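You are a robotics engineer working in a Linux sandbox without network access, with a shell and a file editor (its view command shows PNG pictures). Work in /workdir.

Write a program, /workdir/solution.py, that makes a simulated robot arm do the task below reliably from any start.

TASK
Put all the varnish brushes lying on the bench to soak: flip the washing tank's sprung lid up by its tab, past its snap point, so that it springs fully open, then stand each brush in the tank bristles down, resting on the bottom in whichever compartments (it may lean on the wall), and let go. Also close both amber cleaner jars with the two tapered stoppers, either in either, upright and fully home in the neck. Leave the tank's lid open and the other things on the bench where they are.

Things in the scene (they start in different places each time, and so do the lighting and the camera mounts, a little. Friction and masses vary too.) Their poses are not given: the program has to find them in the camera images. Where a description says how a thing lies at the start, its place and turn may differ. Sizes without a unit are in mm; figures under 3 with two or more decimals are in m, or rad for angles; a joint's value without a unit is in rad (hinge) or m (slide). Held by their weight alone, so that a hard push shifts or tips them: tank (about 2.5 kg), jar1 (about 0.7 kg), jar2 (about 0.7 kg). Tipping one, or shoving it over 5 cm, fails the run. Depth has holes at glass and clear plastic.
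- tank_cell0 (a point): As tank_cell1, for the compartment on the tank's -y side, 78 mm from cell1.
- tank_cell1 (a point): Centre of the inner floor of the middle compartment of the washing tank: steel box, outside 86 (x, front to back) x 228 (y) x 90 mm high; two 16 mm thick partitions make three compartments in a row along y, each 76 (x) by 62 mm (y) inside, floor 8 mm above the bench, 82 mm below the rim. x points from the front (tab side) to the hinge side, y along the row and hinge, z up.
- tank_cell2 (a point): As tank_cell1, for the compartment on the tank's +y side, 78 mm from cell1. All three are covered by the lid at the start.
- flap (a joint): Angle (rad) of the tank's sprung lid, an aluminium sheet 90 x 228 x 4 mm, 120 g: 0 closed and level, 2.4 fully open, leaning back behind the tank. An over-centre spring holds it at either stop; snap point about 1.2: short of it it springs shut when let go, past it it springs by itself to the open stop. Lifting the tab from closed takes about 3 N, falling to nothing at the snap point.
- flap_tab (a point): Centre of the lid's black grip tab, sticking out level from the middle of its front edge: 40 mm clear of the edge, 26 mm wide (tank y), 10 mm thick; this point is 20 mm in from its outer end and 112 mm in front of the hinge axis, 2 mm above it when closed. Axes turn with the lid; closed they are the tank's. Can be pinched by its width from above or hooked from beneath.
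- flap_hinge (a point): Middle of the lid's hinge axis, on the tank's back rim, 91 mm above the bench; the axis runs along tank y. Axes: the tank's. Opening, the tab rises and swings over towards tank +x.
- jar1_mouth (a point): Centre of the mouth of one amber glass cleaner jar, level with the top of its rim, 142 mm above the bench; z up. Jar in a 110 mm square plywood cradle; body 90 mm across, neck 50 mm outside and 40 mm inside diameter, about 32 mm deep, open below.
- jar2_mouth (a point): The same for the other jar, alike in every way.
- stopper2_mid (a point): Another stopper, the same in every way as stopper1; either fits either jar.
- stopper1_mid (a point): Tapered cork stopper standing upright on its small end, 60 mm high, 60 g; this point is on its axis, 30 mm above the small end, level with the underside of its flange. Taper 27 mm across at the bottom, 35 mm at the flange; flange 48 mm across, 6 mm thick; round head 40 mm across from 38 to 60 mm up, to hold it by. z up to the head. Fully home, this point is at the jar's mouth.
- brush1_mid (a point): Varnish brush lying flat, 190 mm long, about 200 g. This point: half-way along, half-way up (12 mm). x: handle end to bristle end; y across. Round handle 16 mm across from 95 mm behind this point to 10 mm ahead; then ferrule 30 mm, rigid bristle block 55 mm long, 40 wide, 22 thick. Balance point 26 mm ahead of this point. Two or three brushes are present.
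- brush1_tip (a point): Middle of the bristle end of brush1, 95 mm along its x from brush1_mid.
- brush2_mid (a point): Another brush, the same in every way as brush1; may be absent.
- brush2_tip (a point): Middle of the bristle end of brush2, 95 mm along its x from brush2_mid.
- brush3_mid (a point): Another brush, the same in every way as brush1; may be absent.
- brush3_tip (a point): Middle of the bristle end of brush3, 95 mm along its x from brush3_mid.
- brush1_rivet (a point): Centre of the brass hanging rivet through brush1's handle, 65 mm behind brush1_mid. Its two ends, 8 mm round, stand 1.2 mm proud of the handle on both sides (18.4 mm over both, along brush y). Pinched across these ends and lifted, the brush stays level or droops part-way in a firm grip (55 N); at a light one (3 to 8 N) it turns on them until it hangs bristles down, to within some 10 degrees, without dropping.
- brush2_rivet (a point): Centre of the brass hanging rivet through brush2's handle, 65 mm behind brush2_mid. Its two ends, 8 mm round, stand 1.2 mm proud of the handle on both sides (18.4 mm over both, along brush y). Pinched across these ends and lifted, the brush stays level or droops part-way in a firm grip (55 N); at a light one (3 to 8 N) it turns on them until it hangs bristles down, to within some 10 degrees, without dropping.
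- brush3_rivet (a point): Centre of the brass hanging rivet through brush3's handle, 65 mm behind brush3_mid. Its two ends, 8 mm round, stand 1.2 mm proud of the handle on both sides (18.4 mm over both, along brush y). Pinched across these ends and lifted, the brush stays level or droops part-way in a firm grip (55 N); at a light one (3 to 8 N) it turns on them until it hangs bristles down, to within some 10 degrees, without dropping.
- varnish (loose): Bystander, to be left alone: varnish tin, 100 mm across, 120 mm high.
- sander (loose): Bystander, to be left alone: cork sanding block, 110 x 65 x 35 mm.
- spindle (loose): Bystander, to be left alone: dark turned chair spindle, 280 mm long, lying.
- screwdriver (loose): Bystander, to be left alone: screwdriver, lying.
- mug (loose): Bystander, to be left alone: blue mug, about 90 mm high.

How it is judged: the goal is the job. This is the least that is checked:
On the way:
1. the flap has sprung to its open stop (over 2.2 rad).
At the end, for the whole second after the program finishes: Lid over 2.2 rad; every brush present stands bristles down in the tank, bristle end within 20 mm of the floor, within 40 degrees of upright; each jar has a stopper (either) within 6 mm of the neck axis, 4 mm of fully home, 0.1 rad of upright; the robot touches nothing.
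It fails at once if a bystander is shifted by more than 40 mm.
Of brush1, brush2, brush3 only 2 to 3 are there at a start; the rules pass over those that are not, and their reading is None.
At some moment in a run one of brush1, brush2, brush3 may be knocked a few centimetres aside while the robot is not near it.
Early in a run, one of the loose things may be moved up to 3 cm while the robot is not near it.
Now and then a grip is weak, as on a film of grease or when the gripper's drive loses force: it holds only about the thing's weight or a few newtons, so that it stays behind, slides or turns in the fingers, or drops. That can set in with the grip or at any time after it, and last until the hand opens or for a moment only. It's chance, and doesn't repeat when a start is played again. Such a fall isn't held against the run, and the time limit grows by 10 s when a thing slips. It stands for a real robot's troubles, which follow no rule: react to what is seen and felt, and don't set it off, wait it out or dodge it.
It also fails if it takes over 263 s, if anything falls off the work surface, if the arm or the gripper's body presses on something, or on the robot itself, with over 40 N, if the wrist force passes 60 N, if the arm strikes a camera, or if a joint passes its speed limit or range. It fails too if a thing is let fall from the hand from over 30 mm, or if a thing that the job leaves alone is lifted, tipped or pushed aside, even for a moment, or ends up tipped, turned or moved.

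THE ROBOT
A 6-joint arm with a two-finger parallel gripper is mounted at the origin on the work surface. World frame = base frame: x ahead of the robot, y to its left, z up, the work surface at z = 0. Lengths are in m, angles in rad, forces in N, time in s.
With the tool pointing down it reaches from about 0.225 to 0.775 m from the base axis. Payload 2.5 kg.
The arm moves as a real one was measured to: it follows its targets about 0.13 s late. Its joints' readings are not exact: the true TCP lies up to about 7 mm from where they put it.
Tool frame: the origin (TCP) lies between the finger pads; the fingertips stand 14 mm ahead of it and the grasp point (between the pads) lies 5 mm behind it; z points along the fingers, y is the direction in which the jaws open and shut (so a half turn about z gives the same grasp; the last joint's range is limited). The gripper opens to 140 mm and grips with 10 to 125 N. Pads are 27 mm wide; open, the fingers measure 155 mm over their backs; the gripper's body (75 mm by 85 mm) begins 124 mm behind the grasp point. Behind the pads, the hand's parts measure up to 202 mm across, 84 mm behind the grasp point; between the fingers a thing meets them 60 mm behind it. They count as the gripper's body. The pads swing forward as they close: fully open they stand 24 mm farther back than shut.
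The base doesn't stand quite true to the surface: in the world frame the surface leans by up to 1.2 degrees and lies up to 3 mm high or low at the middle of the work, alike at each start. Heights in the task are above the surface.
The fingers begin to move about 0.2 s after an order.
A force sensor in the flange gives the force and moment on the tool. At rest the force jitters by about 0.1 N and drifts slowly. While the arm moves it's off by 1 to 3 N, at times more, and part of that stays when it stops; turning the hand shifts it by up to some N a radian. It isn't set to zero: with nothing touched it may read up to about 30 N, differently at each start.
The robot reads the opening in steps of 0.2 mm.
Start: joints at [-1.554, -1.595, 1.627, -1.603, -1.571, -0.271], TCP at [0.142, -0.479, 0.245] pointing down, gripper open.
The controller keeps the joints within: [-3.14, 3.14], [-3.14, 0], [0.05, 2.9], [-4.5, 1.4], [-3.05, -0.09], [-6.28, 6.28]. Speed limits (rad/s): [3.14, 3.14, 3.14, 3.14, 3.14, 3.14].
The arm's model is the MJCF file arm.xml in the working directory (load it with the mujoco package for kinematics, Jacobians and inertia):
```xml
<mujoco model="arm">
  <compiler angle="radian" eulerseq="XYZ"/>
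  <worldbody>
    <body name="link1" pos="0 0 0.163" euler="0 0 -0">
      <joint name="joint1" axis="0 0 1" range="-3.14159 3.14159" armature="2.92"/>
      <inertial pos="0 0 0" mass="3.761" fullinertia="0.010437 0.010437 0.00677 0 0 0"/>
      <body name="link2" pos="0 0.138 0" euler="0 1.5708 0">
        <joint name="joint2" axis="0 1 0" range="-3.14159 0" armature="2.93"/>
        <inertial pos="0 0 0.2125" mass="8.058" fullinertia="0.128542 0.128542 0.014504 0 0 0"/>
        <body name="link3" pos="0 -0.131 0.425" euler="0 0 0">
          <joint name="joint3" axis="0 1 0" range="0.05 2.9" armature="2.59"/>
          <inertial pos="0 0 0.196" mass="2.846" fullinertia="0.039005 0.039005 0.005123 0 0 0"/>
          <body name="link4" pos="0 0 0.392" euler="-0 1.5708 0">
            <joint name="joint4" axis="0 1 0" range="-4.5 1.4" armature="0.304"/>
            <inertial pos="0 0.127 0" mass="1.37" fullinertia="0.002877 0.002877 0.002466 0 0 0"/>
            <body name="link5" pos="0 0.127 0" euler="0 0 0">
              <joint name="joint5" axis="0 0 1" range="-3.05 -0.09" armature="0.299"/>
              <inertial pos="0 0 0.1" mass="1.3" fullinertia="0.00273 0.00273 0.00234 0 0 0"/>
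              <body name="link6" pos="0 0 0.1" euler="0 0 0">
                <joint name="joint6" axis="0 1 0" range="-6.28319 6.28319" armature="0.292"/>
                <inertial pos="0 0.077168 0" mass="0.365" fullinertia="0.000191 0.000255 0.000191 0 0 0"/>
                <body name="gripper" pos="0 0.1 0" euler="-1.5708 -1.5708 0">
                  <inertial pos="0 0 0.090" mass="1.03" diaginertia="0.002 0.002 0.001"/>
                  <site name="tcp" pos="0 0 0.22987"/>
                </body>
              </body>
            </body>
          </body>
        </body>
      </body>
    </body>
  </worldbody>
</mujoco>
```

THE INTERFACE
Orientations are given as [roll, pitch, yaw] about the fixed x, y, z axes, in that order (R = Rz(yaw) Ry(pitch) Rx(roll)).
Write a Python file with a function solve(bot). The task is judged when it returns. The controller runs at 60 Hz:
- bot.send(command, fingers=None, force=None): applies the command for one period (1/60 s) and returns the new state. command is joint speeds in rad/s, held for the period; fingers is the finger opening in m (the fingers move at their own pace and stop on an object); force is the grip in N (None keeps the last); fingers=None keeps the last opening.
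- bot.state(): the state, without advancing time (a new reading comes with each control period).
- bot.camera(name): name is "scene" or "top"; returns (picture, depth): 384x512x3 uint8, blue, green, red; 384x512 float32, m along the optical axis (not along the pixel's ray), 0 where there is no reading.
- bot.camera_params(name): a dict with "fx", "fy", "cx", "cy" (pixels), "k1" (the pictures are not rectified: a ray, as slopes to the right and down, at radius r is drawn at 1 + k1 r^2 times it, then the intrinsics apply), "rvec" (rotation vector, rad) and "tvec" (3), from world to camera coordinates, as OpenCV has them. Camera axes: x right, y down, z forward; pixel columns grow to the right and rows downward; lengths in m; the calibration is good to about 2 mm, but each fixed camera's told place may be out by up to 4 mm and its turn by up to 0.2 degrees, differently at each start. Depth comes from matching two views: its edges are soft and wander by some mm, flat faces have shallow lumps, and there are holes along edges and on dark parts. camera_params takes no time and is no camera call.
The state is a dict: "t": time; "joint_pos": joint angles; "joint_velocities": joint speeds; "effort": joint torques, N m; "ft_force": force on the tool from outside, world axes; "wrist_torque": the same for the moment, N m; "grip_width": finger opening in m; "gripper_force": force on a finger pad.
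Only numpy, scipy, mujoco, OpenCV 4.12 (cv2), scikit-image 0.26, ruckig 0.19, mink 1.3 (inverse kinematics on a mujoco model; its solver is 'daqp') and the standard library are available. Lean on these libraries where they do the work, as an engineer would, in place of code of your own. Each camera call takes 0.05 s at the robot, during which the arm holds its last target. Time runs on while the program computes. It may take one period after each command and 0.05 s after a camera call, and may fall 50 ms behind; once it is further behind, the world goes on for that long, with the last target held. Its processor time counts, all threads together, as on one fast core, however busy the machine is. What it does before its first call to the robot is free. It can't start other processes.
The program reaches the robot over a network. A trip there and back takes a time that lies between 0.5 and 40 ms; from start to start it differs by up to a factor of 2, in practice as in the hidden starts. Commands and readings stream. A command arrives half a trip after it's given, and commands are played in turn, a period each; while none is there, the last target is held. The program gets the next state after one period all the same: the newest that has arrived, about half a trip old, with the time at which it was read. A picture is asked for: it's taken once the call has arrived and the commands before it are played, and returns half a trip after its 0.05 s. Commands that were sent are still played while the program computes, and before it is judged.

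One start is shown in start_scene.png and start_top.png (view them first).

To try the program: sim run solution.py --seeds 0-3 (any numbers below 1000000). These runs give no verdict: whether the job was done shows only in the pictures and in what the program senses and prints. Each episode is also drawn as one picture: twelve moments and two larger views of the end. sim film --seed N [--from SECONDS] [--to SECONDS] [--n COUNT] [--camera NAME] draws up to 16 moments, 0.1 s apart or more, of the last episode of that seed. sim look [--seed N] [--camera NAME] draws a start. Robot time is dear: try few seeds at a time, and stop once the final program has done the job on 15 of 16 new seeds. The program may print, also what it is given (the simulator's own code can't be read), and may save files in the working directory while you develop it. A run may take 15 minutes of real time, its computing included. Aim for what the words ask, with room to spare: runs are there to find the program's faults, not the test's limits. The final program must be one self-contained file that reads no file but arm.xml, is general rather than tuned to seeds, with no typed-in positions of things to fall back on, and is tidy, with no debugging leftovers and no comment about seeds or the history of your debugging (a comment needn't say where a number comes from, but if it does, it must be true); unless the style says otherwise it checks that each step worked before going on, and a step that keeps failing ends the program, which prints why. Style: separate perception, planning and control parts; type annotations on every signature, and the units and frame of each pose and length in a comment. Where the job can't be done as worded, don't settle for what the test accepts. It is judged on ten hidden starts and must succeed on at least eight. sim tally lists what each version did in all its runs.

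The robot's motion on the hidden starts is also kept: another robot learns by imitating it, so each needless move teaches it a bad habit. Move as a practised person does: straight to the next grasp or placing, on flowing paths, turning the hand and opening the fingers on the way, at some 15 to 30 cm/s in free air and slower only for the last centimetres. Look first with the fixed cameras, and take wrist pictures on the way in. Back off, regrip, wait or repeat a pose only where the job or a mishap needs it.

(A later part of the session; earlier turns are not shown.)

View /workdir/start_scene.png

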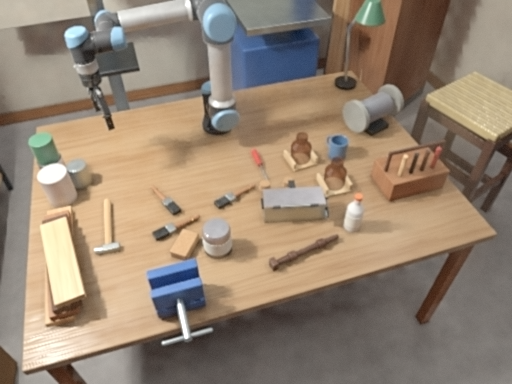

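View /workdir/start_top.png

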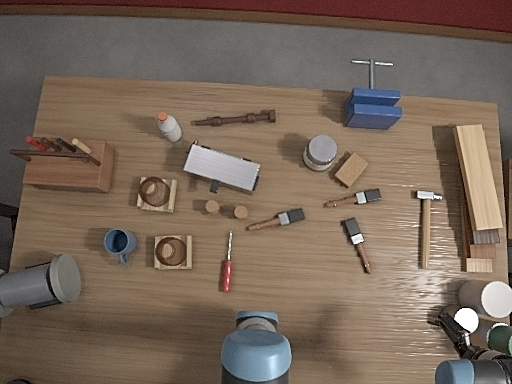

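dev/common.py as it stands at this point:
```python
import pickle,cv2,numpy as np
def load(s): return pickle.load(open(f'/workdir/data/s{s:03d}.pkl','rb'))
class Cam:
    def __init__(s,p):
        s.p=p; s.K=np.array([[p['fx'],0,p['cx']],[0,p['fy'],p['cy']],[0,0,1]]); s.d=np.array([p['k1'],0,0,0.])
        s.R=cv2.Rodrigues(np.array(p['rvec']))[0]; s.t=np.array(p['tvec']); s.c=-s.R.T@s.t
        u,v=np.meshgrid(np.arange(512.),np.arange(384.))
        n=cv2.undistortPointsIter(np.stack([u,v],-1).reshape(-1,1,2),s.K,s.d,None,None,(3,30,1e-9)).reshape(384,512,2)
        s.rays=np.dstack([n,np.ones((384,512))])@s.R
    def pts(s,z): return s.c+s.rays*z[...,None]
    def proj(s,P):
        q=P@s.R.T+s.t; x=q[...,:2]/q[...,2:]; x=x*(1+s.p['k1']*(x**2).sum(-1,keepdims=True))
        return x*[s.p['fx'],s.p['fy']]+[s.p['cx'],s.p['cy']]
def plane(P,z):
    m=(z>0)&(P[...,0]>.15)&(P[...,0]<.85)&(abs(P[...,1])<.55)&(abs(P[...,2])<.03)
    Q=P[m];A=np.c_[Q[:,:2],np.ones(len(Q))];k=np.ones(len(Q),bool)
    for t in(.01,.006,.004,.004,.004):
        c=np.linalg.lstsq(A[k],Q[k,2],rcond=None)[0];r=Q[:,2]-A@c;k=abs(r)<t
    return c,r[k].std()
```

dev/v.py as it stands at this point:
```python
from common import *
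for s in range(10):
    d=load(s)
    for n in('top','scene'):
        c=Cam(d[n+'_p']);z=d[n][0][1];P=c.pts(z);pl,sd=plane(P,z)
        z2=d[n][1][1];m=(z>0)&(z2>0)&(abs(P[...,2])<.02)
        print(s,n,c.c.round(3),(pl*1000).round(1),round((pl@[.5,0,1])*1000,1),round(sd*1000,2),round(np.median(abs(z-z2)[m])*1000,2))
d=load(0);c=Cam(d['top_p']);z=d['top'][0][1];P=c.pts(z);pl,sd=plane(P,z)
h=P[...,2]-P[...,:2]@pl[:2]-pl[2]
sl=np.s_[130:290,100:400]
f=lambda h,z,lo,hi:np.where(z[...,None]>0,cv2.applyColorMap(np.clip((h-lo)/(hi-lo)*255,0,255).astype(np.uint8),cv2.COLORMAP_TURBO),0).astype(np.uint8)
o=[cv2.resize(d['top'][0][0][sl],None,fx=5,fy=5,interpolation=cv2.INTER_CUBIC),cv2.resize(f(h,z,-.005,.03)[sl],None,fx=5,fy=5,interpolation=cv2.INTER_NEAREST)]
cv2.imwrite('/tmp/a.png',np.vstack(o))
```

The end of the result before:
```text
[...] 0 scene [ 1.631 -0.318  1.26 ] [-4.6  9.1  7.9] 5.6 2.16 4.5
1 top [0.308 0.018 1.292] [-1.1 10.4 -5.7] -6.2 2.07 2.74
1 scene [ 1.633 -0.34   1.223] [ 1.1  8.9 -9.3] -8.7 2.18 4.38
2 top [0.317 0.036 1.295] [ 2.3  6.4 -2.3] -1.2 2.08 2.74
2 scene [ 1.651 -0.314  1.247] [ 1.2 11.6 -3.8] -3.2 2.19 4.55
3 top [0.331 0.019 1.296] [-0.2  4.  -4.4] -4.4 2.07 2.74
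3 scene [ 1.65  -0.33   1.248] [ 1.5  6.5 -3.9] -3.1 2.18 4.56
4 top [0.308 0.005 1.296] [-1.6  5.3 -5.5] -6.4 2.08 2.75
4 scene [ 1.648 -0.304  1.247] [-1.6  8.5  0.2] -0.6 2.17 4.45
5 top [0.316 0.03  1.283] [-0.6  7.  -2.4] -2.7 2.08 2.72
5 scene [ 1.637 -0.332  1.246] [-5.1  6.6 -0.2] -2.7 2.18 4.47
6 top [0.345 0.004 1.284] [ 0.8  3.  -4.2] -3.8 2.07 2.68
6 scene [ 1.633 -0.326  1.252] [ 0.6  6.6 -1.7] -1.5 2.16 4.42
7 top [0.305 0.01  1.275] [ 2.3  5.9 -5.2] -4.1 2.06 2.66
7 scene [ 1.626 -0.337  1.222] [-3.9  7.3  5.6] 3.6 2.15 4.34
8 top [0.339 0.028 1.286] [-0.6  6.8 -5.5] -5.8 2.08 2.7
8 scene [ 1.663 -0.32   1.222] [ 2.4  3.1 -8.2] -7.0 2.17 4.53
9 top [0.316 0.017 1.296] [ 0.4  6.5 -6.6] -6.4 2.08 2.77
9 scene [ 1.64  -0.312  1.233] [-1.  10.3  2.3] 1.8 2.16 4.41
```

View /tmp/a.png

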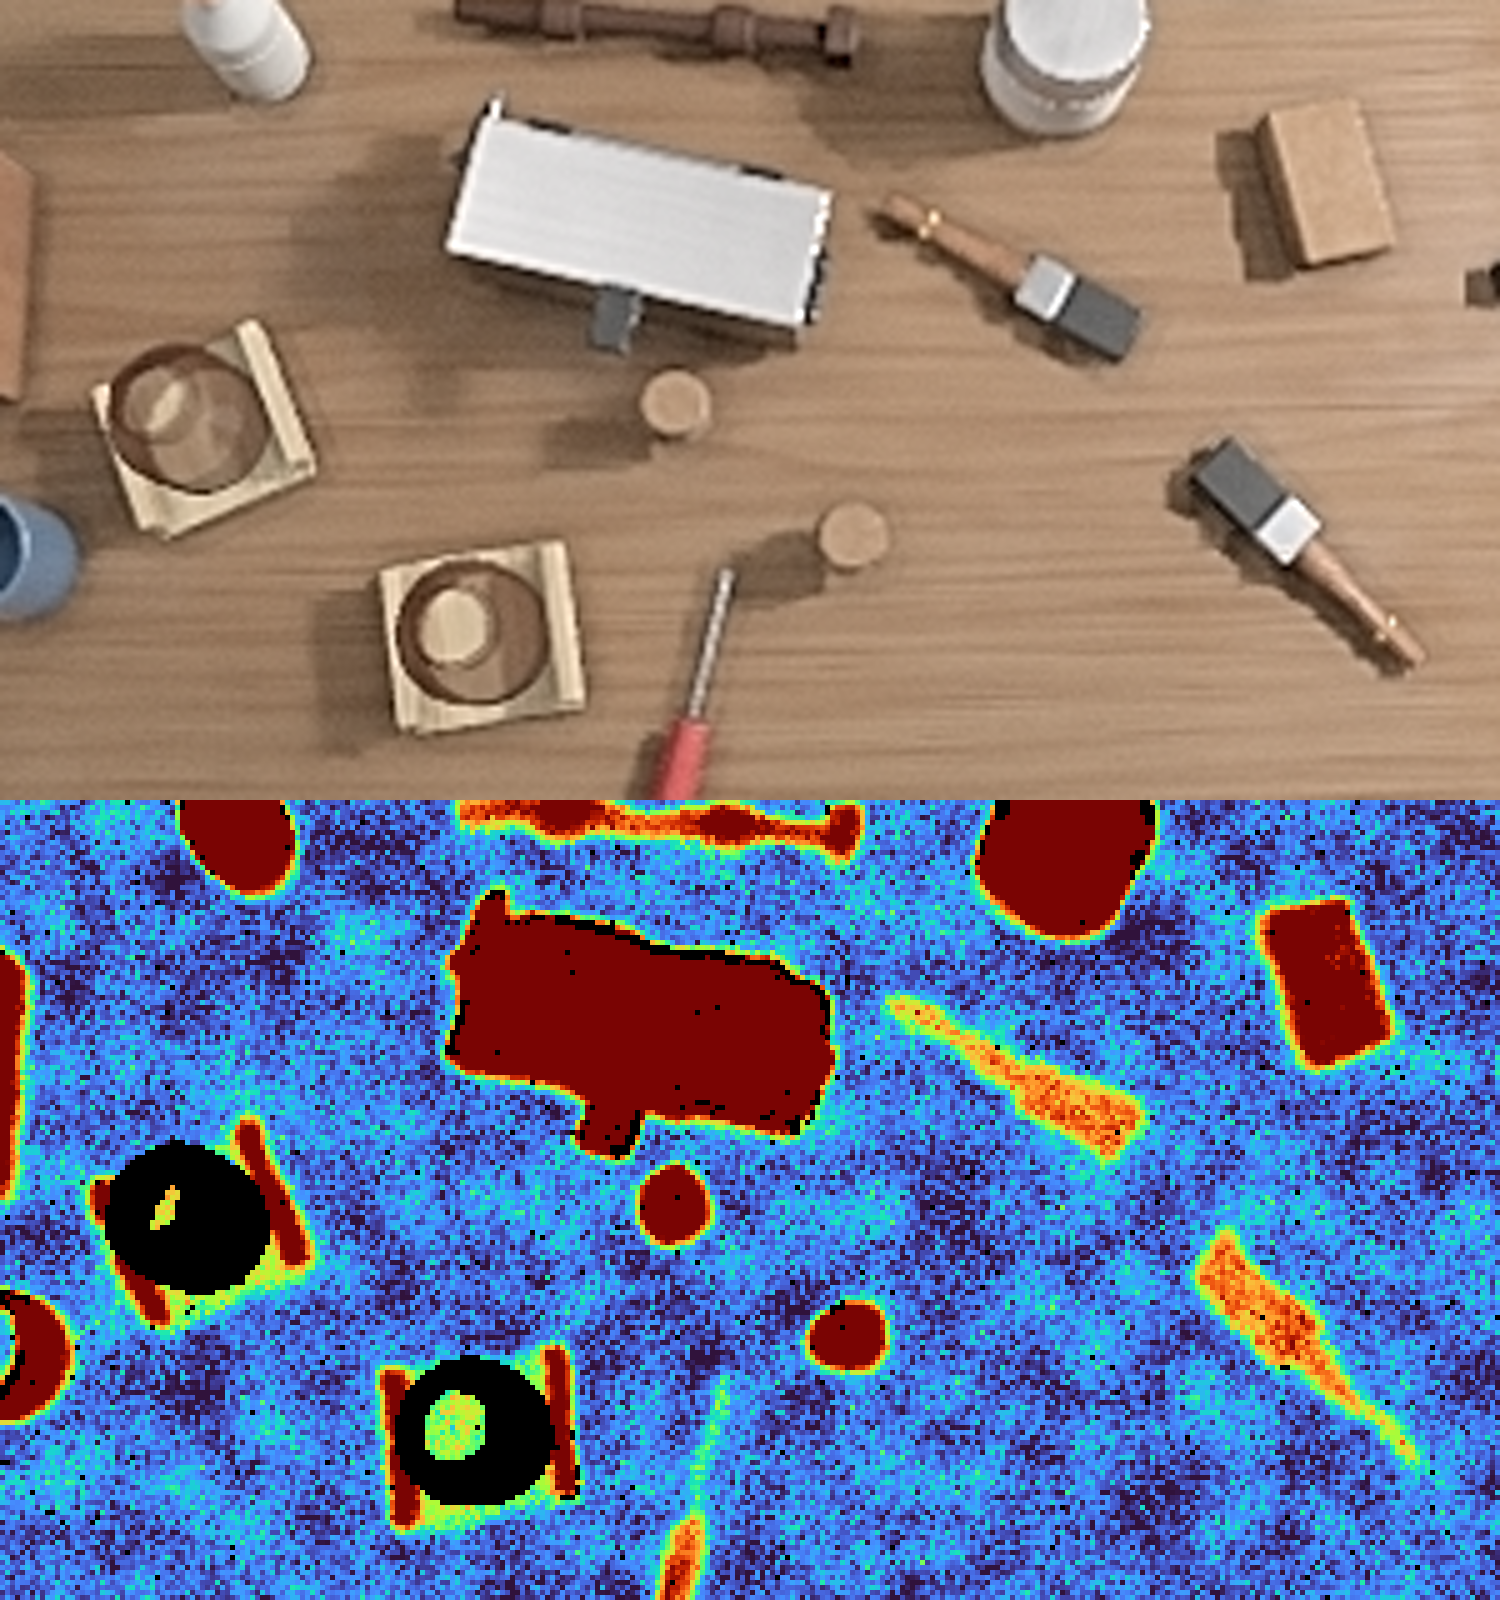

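```bash
cd /workdir; cat > dev/exp1.py <<'E'
import numpy as np, pickle, mujoco
from scipy.spatial.transform import Rotation as Ro
m=mujoco.MjModel.from_xml_path('arm.xml');d=mujoco.MjData(m)
def fk(q):
    d.qpos[:]=q;mujoco.mj_kinematics(m,d);mujoco.mj_comPos(m,d);return d.site_xpos[0].copy(),d.site_xmat[0].reshape(3,3).copy()
def RR(v): return (Ro.from_rotvec([v[3],v[4],0])*Ro.from_rotvec([0,0,v[5]])).as_matrix()@np.diag([1,-1,-1.])
def ik(q,v):
    q=q.copy();J=np.zeros((6,6));R=RR(v)
    for _ in range(3):
        p,r=fk(q);mujoco.mj_jacSite(m,d,J[:3],J[3:],0)
        q+=np.linalg.solve(J,np.r_[v[:3]-p,Ro.from_matrix(R@r.T).as_rotvec()])
    return q
def solve(bot):
    s=bot.state();q=s['joint_pos'].copy();p,r=fk(q);v=np.r_[p,0,0,np.arctan2(r[1,0],r[0,0])]
    log=[];pics=[];out=dict(log=log,pics=pics,top_p=bot.camera_params('top'),scene_p=bot.camera_params('scene'),v0=v)
    def step(w,f=None,F=None):
        nonlocal q,v,s
        q2=ik(q,w);s=bot.send((q2-q)*60,f,F);q=q2;v=w.copy();log.append((s,q.copy(),v.copy(),f))
    def go(w,T,f=None):
        a=v.copy();w=np.array(w,float)
        for t in np.linspace(0,1,int(T*60))[1:]: step(a+(w-a)*(10*t**3-15*t**4+6*t**5),f)
    def wait(T,f=None,F=None):
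        for _ in range(int(T*60)): step(v,f,F)
    def pic(): pics.append((s,bot.camera('top'),bot.camera('scene')))
    pic();wait(.5)
    y=v[5];print(v)
    go([.45,-.25,.22,0,0,0],2.5);wait(.5);pic()
    wait(1.5,.045);pic()
    go([.52,0,.2,0,0,0],1.6);wait(.5);pic()
    go([.45,.3,.22,0,0,0],2);wait(.5);pic()
    go([.5,0,.25,0,-1.3,0],3);wait(.5);pic()
    wait(1.,.018);pic()
    wait(1.5,.14);pic()
    go([.28,-.15,.2,0,0,0],3,.045);go([.28,-.15,.03,0,0,0],1.2);wait(.6)
    f0=s['ft_force'][2]
    while s['ft_force'][2]-f0<4 and v[2]>-.005: step(v-[0,0,.008/60,0,0,0])
    print('touch',fk(s['joint_pos'])[0],v[:3])
    wait(.6);print(s['ft_force'][2]-f0);pic()
    go([.28,-.15,.05,0,0,0],.6);wait(1.2,0.,5);print(s['grip_width'],s['gripper_force'])
    k='%08d'%(abs(out['top_p']['tvec'][0])*1e8)
    pickle.dump(out,open(f'/workdir/data/e{k}.pkl','wb'));print('KEY',k)
E
cat > dev/ren.py <<'E'
import re,os,sys
t=open('/tmp/o.txt').read();print(t)
for s,k in re.findall(r'seed (\d+): .*?KEY (\d+)',t,re.S): os.rename(f'data/{sys.argv[1]}{k}.pkl',f'data/{sys.argv[1]}{int(s):03d}.pkl')
E
time sim run dev/exp1.py --seeds 0-3 >/tmp/o.txt; python dev/ren.py e; ls pics
```

```text
seed 0: stopped at 12.71 s: the arm or the gripper's body pressed on something with over 40 N (12.71 s)
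  peaks (forces smoothed over 0.04 s; joint_speed as a share of its limit): {'wrist_N': 4.13, 'joint_speed': 0.37}
  printed:
    [ 0.14191998 -0.47943031  0.2451808   0.          0.         -1.28296433]
seed 1: stopped at 12.70 s: the arm or the gripper's body pressed on something with over 40 N (12.7 s)
  peaks (forces smoothed over 0.04 s; joint_speed as a share of its limit): {'wrist_N': 3.68, 'joint_speed': 0.37}
  printed:
    [ 0.14192604 -0.47944688  0.24518814  0.          0.         -1.28300033]
seed 2: stopped at 12.70 s: the arm or the gripper's body pressed on something with over 40 N (12.7 s)
  peaks (forces smoothed over 0.04 s; joint_speed as a share of its limit): {'wrist_N': 3.83, 'joint_speed': 0.37}
  printed:
    [ 0.14193921 -0.47943376  0.24518104  0.          0.         -1.28298833]
seed 3: stopped at 12.70 s: the arm or the gripper's body pressed on something with over 40 N (12.7 s)
  peaks (forces smoothed over 0.04 s; joint_speed as a share of its limit): {'wrist_N': 3.68, 'joint_speed': 0.37}
  printed:
    [ 0.1419436  -0.47944102  0.24518694  0.          0.         -1.28298833]
seed 0 drawn, picture: /workdir/pics/film_24_0.png
seed 1 drawn, picture: /workdir/pics/film_24_1.png
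seed 2 drawn, picture: /workdir/pics/film_24_2.png
seed 3 drawn, picture: /workdir/pics/film_24_3.png
4 run

film_24_0.png
film_24_1.png
film_24_2.png
film_24_3.png

real	0m15.140s
user	0m0.030s
sys	0m0.007s
```

View /workdir/pics/film_24_0.png

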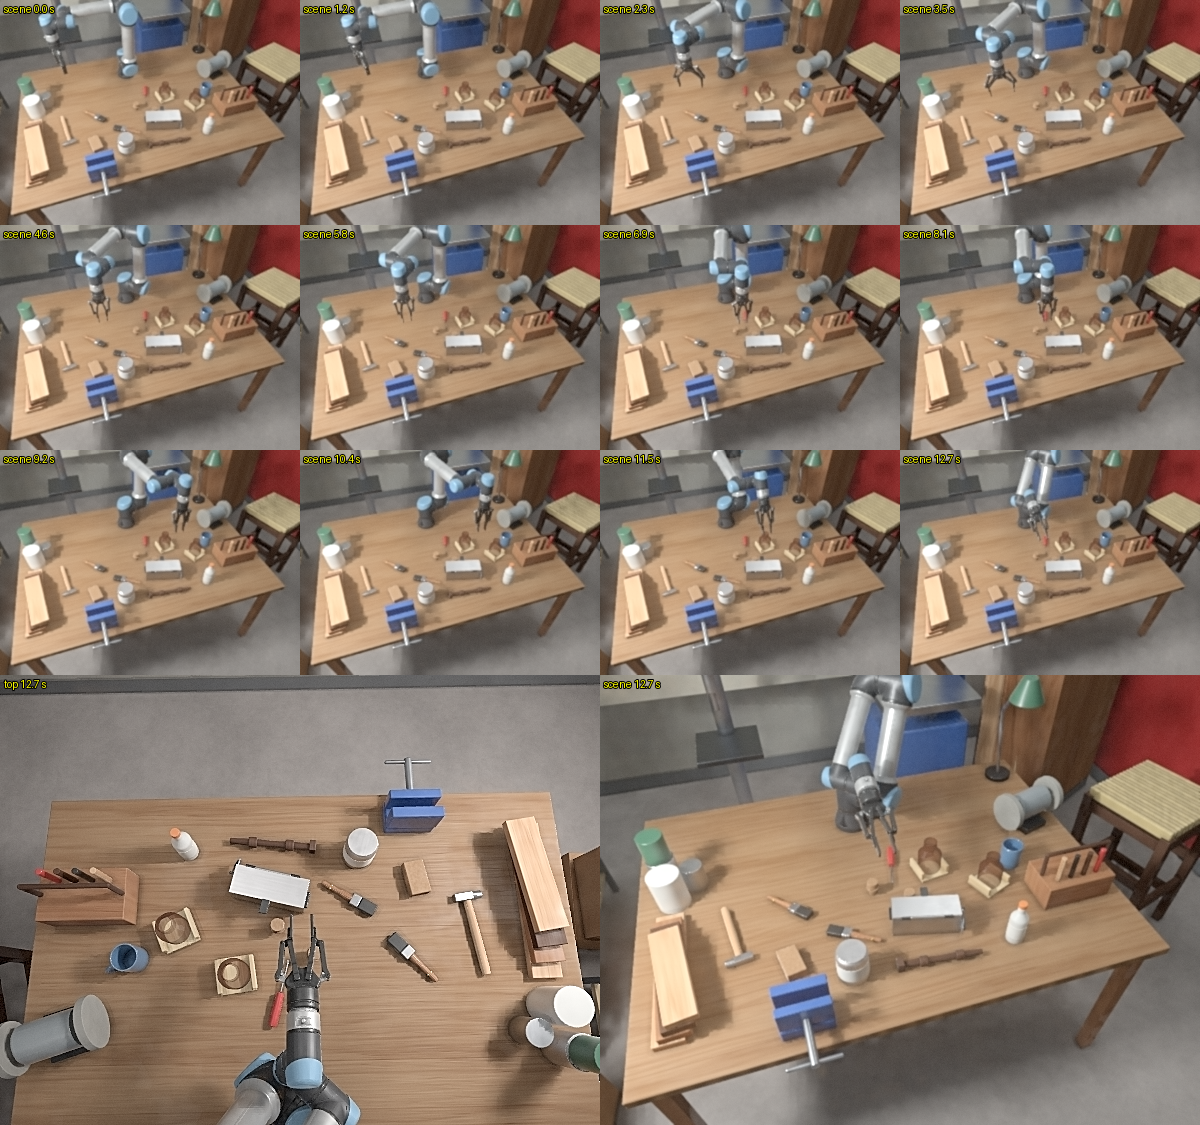

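```bash
cd /workdir; sed -i 's/go(\[.5,0,.25,0,-1.3,0\],3)/go([.68,-.1,.3,0,-1.2,0],3)/; s/go(\[.28,-.15,.2,0,0,0\],3,.045);go(\[.28,-.15,.03/go([.31,-.17,.2,0,0,0],3,.045);go([.31,-.17,.03/; s/go(\[.28,-.15,.05/go([.31,-.17,.05/' dev/exp1.py; sim run dev/exp1.py --seeds 0-3 >/tmp/o.txt; python dev/ren.py e
```

```text
seed 0: ran (27.34 s)
  peaks (forces smoothed over 0.04 s; joint_speed as a share of its limit): {'wrist_N': 43.02, 'joint_speed': 0.44}
  printed:
    [ 0.14191998 -0.47943031  0.2451808   0.          0.         -1.28296433]
    touch [ 0.30999104 -0.16999728  0.01179051] [ 0.31   -0.17    0.0108]
    39.947346439142414
    0.0 0.0
    KEY 02607865
seed 1: ran (27.33 s)
  peaks (forces smoothed over 0.04 s; joint_speed as a share of its limit): {'wrist_N': 43.37, 'joint_speed': 0.44}
  printed:
    [ 0.14192604 -0.47944688  0.24518814  0.          0.         -1.28300033]
    touch [ 0.31000148 -0.1699912   0.01179735] [ 0.31   -0.17    0.0108]
    39.580878768789546
    0.0 0.0
    KEY 04881561
seed 2: ran (27.41 s, 0.07 s of it while the program computed)
  peaks (forces smoothed over 0.04 s; joint_speed as a share of its limit): {'wrist_N': 43.02, 'joint_speed': 0.44}
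  printed:
    [ 0.14193921 -0.47943376  0.24518104  0.          0.         -1.28298833]
    touch [ 0.30999931 -0.17001353  0.01179449] [ 0.31   -0.17    0.0108]
    40.73913654216385
    0.0 0.0
    KEY 06860517
seed 3: ran (27.35 s)
  peaks (forces smoothed over 0.04 s; joint_speed as a share of its limit): {'wrist_N': 49.37, 'joint_speed': 0.44}
  printed:
    [ 0.1419436  -0.47944102  0.24518694  0.          0.         -1.28298833]
    touch [ 0.31000532 -0.17003374  0.01171049] [ 0.31       -0.17        0.01066667]
    44.70860389738843
    0.0 0.0
    KEY 01071780
seed 0 drawn, picture: /workdir/pics/film_28_0.png
seed 1 drawn, picture: /workdir/pics/film_28_1.png
seed 2 drawn, picture: /workdir/pics/film_28_2.png
seed 3 drawn, picture: /workdir/pics/film_28_3.png
4 run
```

```bash
cd /workdir; cat >> dev/common.py <<'E'
import mujoco
_m=mujoco.MjModel.from_xml_path('/workdir/arm.xml');_d=mujoco.MjData(_m)
def fk(q):
    _d.qpos[:]=q;mujoco.mj_kinematics(_m,_d);return _d.site_xpos[0].copy(),_d.site_xmat[0].reshape(3,3).copy()
def plot(t,panels,fn,W=1600,H=220):
    out=[];cols=[(0,0,220),(0,150,0),(220,0,0),(0,140,200),(160,0,160),(0,0,0)];t=np.array(t)
    for name,Y in panels:
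        Y=np.array(Y,float).reshape(len(t),-1);im=np.full((H,W,3),255,np.uint8);lo,hi=np.nanmin(Y),np.nanmax(Y)+1e-9
        X=60+(t-t[0])/(t[-1]-t[0])*(W-70)
        st=[s for s in(.1,.2,.5,1,2,5,10) if (t[-1]-t[0])/s<32][0]
        for g in np.arange(np.ceil(t[0]/st)*st,t[-1],st):
            x=int(np.interp(g,t,X));cv2.line(im,(x,0),(x,H),(225,)*3);cv2.putText(im,f'{g:.4g}',(x,H-3),0,.35,(0,0,0))
        for g in np.linspace(lo,hi,5):
            y=int(H-15-(g-lo)/(hi-lo)*(H-30));cv2.line(im,(60,y),(W,y),(225,)*3);cv2.putText(im,f'{g:.4g}',(0,y),0,.38,(0,0,0))
        for k in range(Y.shape[1]): cv2.polylines(im,[np.c_[X,H-15-(np.nan_to_num(Y[:,k],nan=lo)-lo)/(hi-lo)*(H-30)].astype(np.int32)],False,cols[k%6],1,cv2.LINE_AA)
        cv2.putText(im,name,(70,12),0,.5,(0,0,0));out.append(im)
    cv2.imwrite(fn,np.vstack(out))
E
cat > dev/v.py <<'E'
from common import *
e=pickle.load(open('data/e000.pkl','rb'));L=e['log']
t=np.array([l[0]['t'] for l in L]);g=lambda k:np.array([l[0][k] for l in L])
P=np.array([fk(q)[0] for q in g('joint_pos')]);V=np.array([l[2] for l in L])
F=g('ft_force');T=g('wrist_torque')
plot(t,[('p',P),('err',(P-V[:,:3])*1000),('F',np.clip(F-F[0],-5,5)),('T',np.clip(T-T[0],-.5,.5)),('w',g('grip_width')),('gf',g('gripper_force'))],'/tmp/a.png')
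print(F[:30].std(0),T[:30].std(0))
i=np.argmax(F[:,2]-F[0,2]>10)
for k in range(i-12,i+20):print(round(t[k],3),(P[k,2]*1000).round(2),(V[k,2]*1000).round(2),(F[k]-F[i-20]).round(2),(T[k]-T[i-20]).round(3))
ims=[]
for s,tp,sc in e['pics'][1:]:
    p,r=fk(s['joint_pos']);row=[]
    for n,im in(('top',tp[0]),('scene',sc[0])):
        c=Cam(e[n+'_p']);uv=c.proj(p);K=4
        M=np.array([[K,0,200-K*uv[0]],[0,K,200-K*uv[1]]]);o=cv2.warpAffine(im,M,(400,400),flags=cv2.INTER_CUBIC)
        cv2.drawMarker(o,(200,200),(0,255,0),0,8);row.append(o)
    ims.append(np.hstack(row))
cv2.imwrite('/tmp/b.png',np.vstack([np.hstack(ims[i:i+2]) for i in range(0,8,2)]))
E
python dev/v.py
```

View /tmp/a.png

View /tmp/b.png

```text
[0.17472539 0.18645538 0.16409702] [0.00445269 0.00506003 0.00308434]
23.367 13.28 12.27 [ 0.48  0.13 -0.07] [-0.    -0.004 -0.011]
23.383 13.13 12.13 [ 0.28 -0.23 -0.61] [-0.005 -0.003  0.006]
23.4 13.02 12.0 [ 0.4  -0.12 -0.36] [-0.004 -0.001 -0.002]
23.417 12.89 11.87 [ 0.24  0.09 -0.42] [-0.004 -0.012 -0.009]
23.433 12.76 11.73 [ 0.32  0.06 -0.15] [-0.006 -0.006  0.   ]
23.45 12.6 11.6 [ 0.03  0.03 -0.32] [ 0.004 -0.01   0.003]
23.467 12.47 11.47 [ 0.21 -0.28 -0.37] [-0.001 -0.003 -0.006]
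23.483 12.34 11.33 [ 0.61  0.21 -0.29] [ 0.012 -0.014  0.001]
23.5 12.22 11.2 [ 0.45  0.22 -0.47] [-0.011 -0.009 -0.008]
23.517 12.06 11.07 [ 0.16  0.4  -0.26] [-0.008 -0.009 -0.002]
23.533 11.93 10.93 [ 0.37  0.31 -0.45] [-0.002 -0.008  0.008]
23.55 11.79 10.8 [0.03 0.54 3.99] [0.308 0.171 0.019]
23.567 11.73 10.8 [-2.73  2.48 13.29] [1.274 1.145 0.049]
23.583 11.66 10.8 [-4.99  4.68 20.44] [2.144 1.928 0.074]
23.6 11.65 10.8 [-6.8   6.35 25.89] [2.777 2.483 0.064]
23.617 11.64 10.8 [-8.47  7.24 29.38] [3.23  2.914 0.066]
23.633 11.61 10.8 [-9.17  7.86 32.27] [3.569 3.219 0.068]
23.65 11.6 10.8 [-10.09   8.22  34.25] [3.828 3.453 0.066]
23.667 11.6 10.8 [-10.66   9.    35.4 ] [3.999 3.629 0.062]
23.683 11.59 10.8 [-10.98   9.52  37.12] [4.14  3.752 0.065]
23.7 11.59 10.8 [-11.1    9.55  37.85] [4.239 3.856 0.06 ]
23.717 11.58 10.8 [-11.3    9.96  37.85] [4.271 3.867 0.078]
23.733 11.6 10.8 [-11.61   9.7   38.17] [4.348 3.954 0.074]
23.75 11.59 10.8 [-12.03  10.15  38.37] [4.402 4.005 0.078]
23.767 11.59 10.8 [-11.69   9.97  38.67] [4.434 4.031 0.075]
23.783 11.59 10.8 [-11.51  10.08  39.12] [4.444 4.059 0.081]
23.8 11.59 10.8 [-11.73  10.1   39.01] [4.444 4.036 0.096]
23.817 11.59 10.8 [-11.96  10.06  38.78] [4.464 4.069 0.098]
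23.833 11.58 10.8 [-11.81   9.96  39.07] [4.469 4.078 0.096]
23.85 11.6 10.8 [-11.83  10.25  38.98] [4.481 4.088 0.1  ]
23.867 11.58 10.8 [-12.09  10.43  39.07] [4.487 4.097 0.094]
23.883 11.59 10.8 [-11.85  10.33  38.95] [4.497 4.099 0.102]
```

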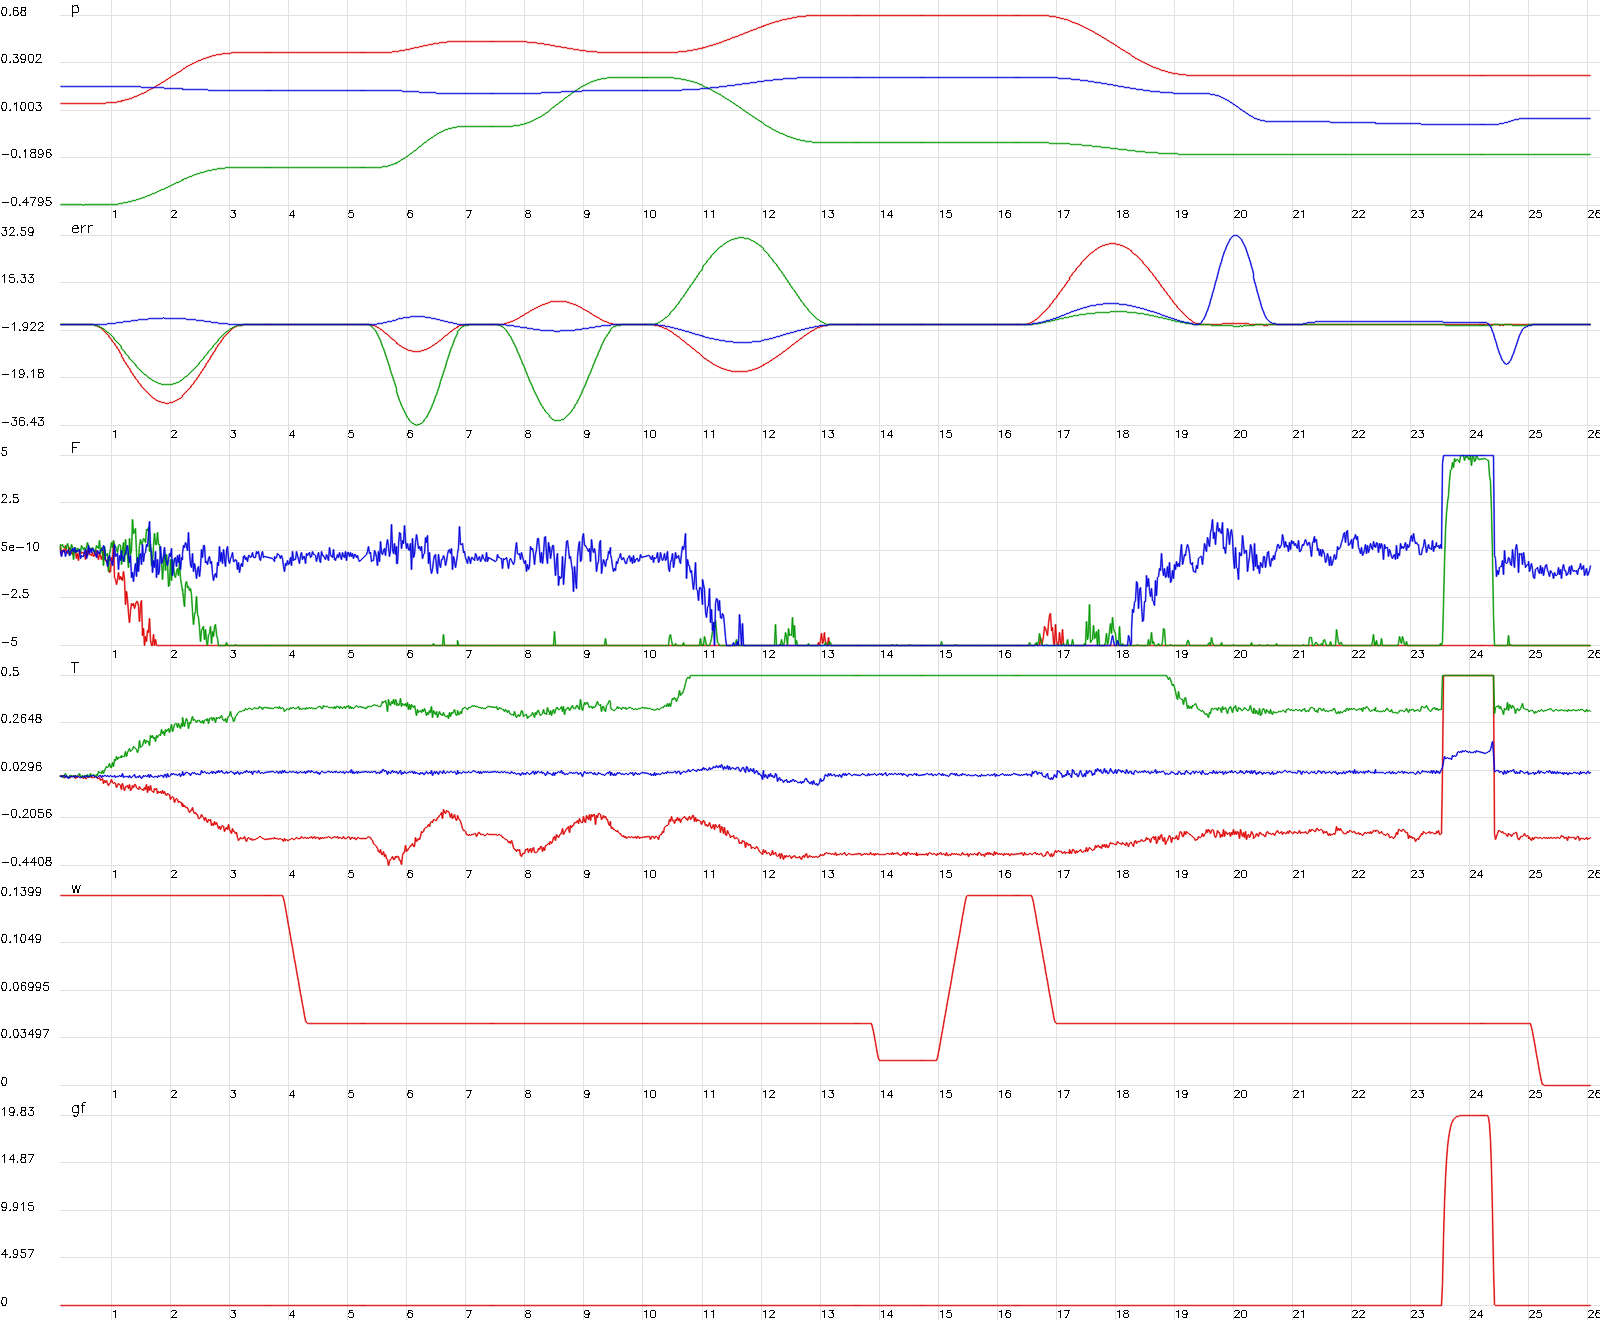

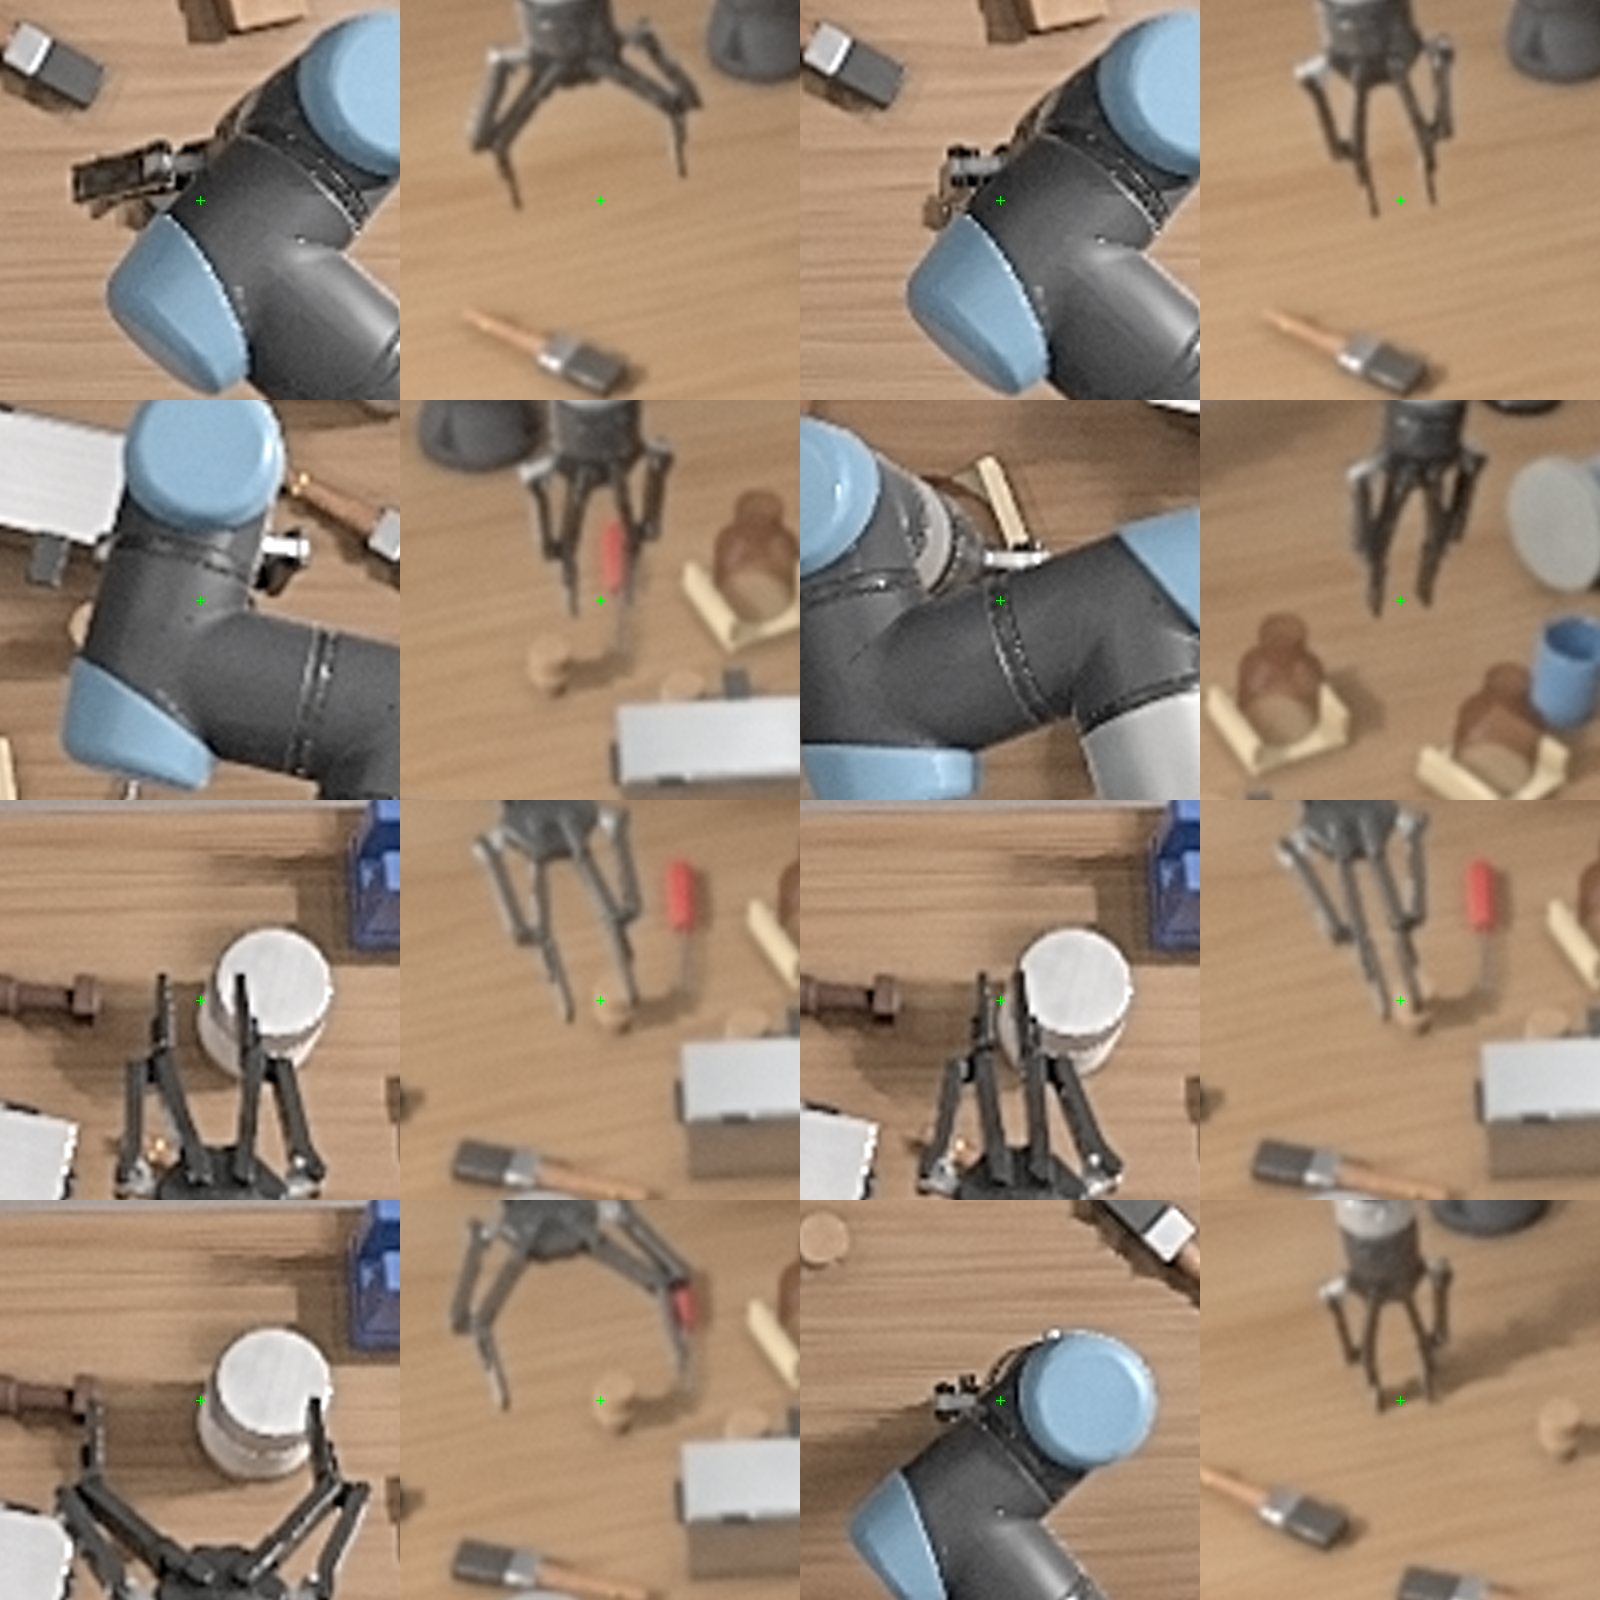

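```bash
cd /workdir; cat > dev/v.py <<'E'
from common import *
from scipy import ndimage as ni
rows=[];pls=[];pl2=[]
for s in range(20):
    d=load(s);c=Cam(d['top_p']);z=d['top'][0][1];P=c.pts(z);pl,sd=plane(P,z);pls.append(pl)
    c2=Cam(d['scene_p']);z2=d['scene'][0][1];pl2.append(plane(c2.pts(z2),z2)[0])
    if s>3: continue
    hole=ni.binary_opening(z==0,np.ones((5,5)));lab,n=ni.label(ni.binary_fill_holes(hole))
    row=[]
    for k in range(1,n+1):
        v,u=np.nonzero(lab==k)
        if len(u)<300 or u.mean()>260 or v.mean()<150 or v.mean()>310: continue
        u,v=int(u.mean()),int(v.mean());sl=np.s_[v-25:v+25,u-25:u+25]
        row.append(cv2.resize(d['top'][0][0][sl],None,fx=6,fy=6,interpolation=cv2.INTER_CUBIC))
        m=np.dstack([(d['top'][i][1][sl]>0)*255 for i in range(3)]).astype(np.uint8)
        row.append(cv2.resize(m,None,fx=6,fy=6,interpolation=cv2.INTER_NEAREST))
    row=row[:4]
    h=[(c.pts(d['top'][i][1])[...,2]>.03)*255 for i in range(3)]
    row.append(cv2.resize(np.dstack(h).astype(np.uint8)[160:260,160:310],None,fx=3,fy=3,interpolation=cv2.INTER_NEAREST))
    rows.append(np.hstack(row))
cv2.imwrite('/tmp/a.png',np.vstack(rows))
for p in(pls,pl2):
    p=np.array(p);p[:,2]+=.5*p[:,0];print(p.mean(0)*1e3,p.std(0)*1e3)
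print(np.round(np.array(pls)*1e3,1))
E
python dev/v.py
```

View /tmp/a.png

```text
[-0.12089263  6.75185814 -3.53696449] [1.27130651 1.75011891 2.46119174]
[-0.51303672  7.96750137 -2.93023056] [2.52691289 1.94593238 4.07955566]
[[-0.7  8.1 -3.7]
 [-1.1 10.4 -5.7]
 [ 2.3  6.4 -2.3]
 [-0.2  4.  -4.4]
 [-1.6  5.3 -5.5]
 [-0.6  7.  -2.4]
 [ 0.8  3.  -4.2]
 [ 2.3  5.9 -5.2]
 [-0.6  6.8 -5.5]
 [ 0.4  6.5 -6.6]
 [-0.4  8.7 -2.6]
 [-1.8  6.  -6.8]
 [ 1.4  8.7 -3.5]
 [ 2.1  5.8  0.8]
 [-1.2  5.9 -0.9]
 [-1.7  7.7  2. ]
 [ 0.3  4.5 -5.1]
 [-1.2  8.  -0.1]
 [-0.8  8.7 -3. ]
 [-0.1  7.5 -4.7]]
```

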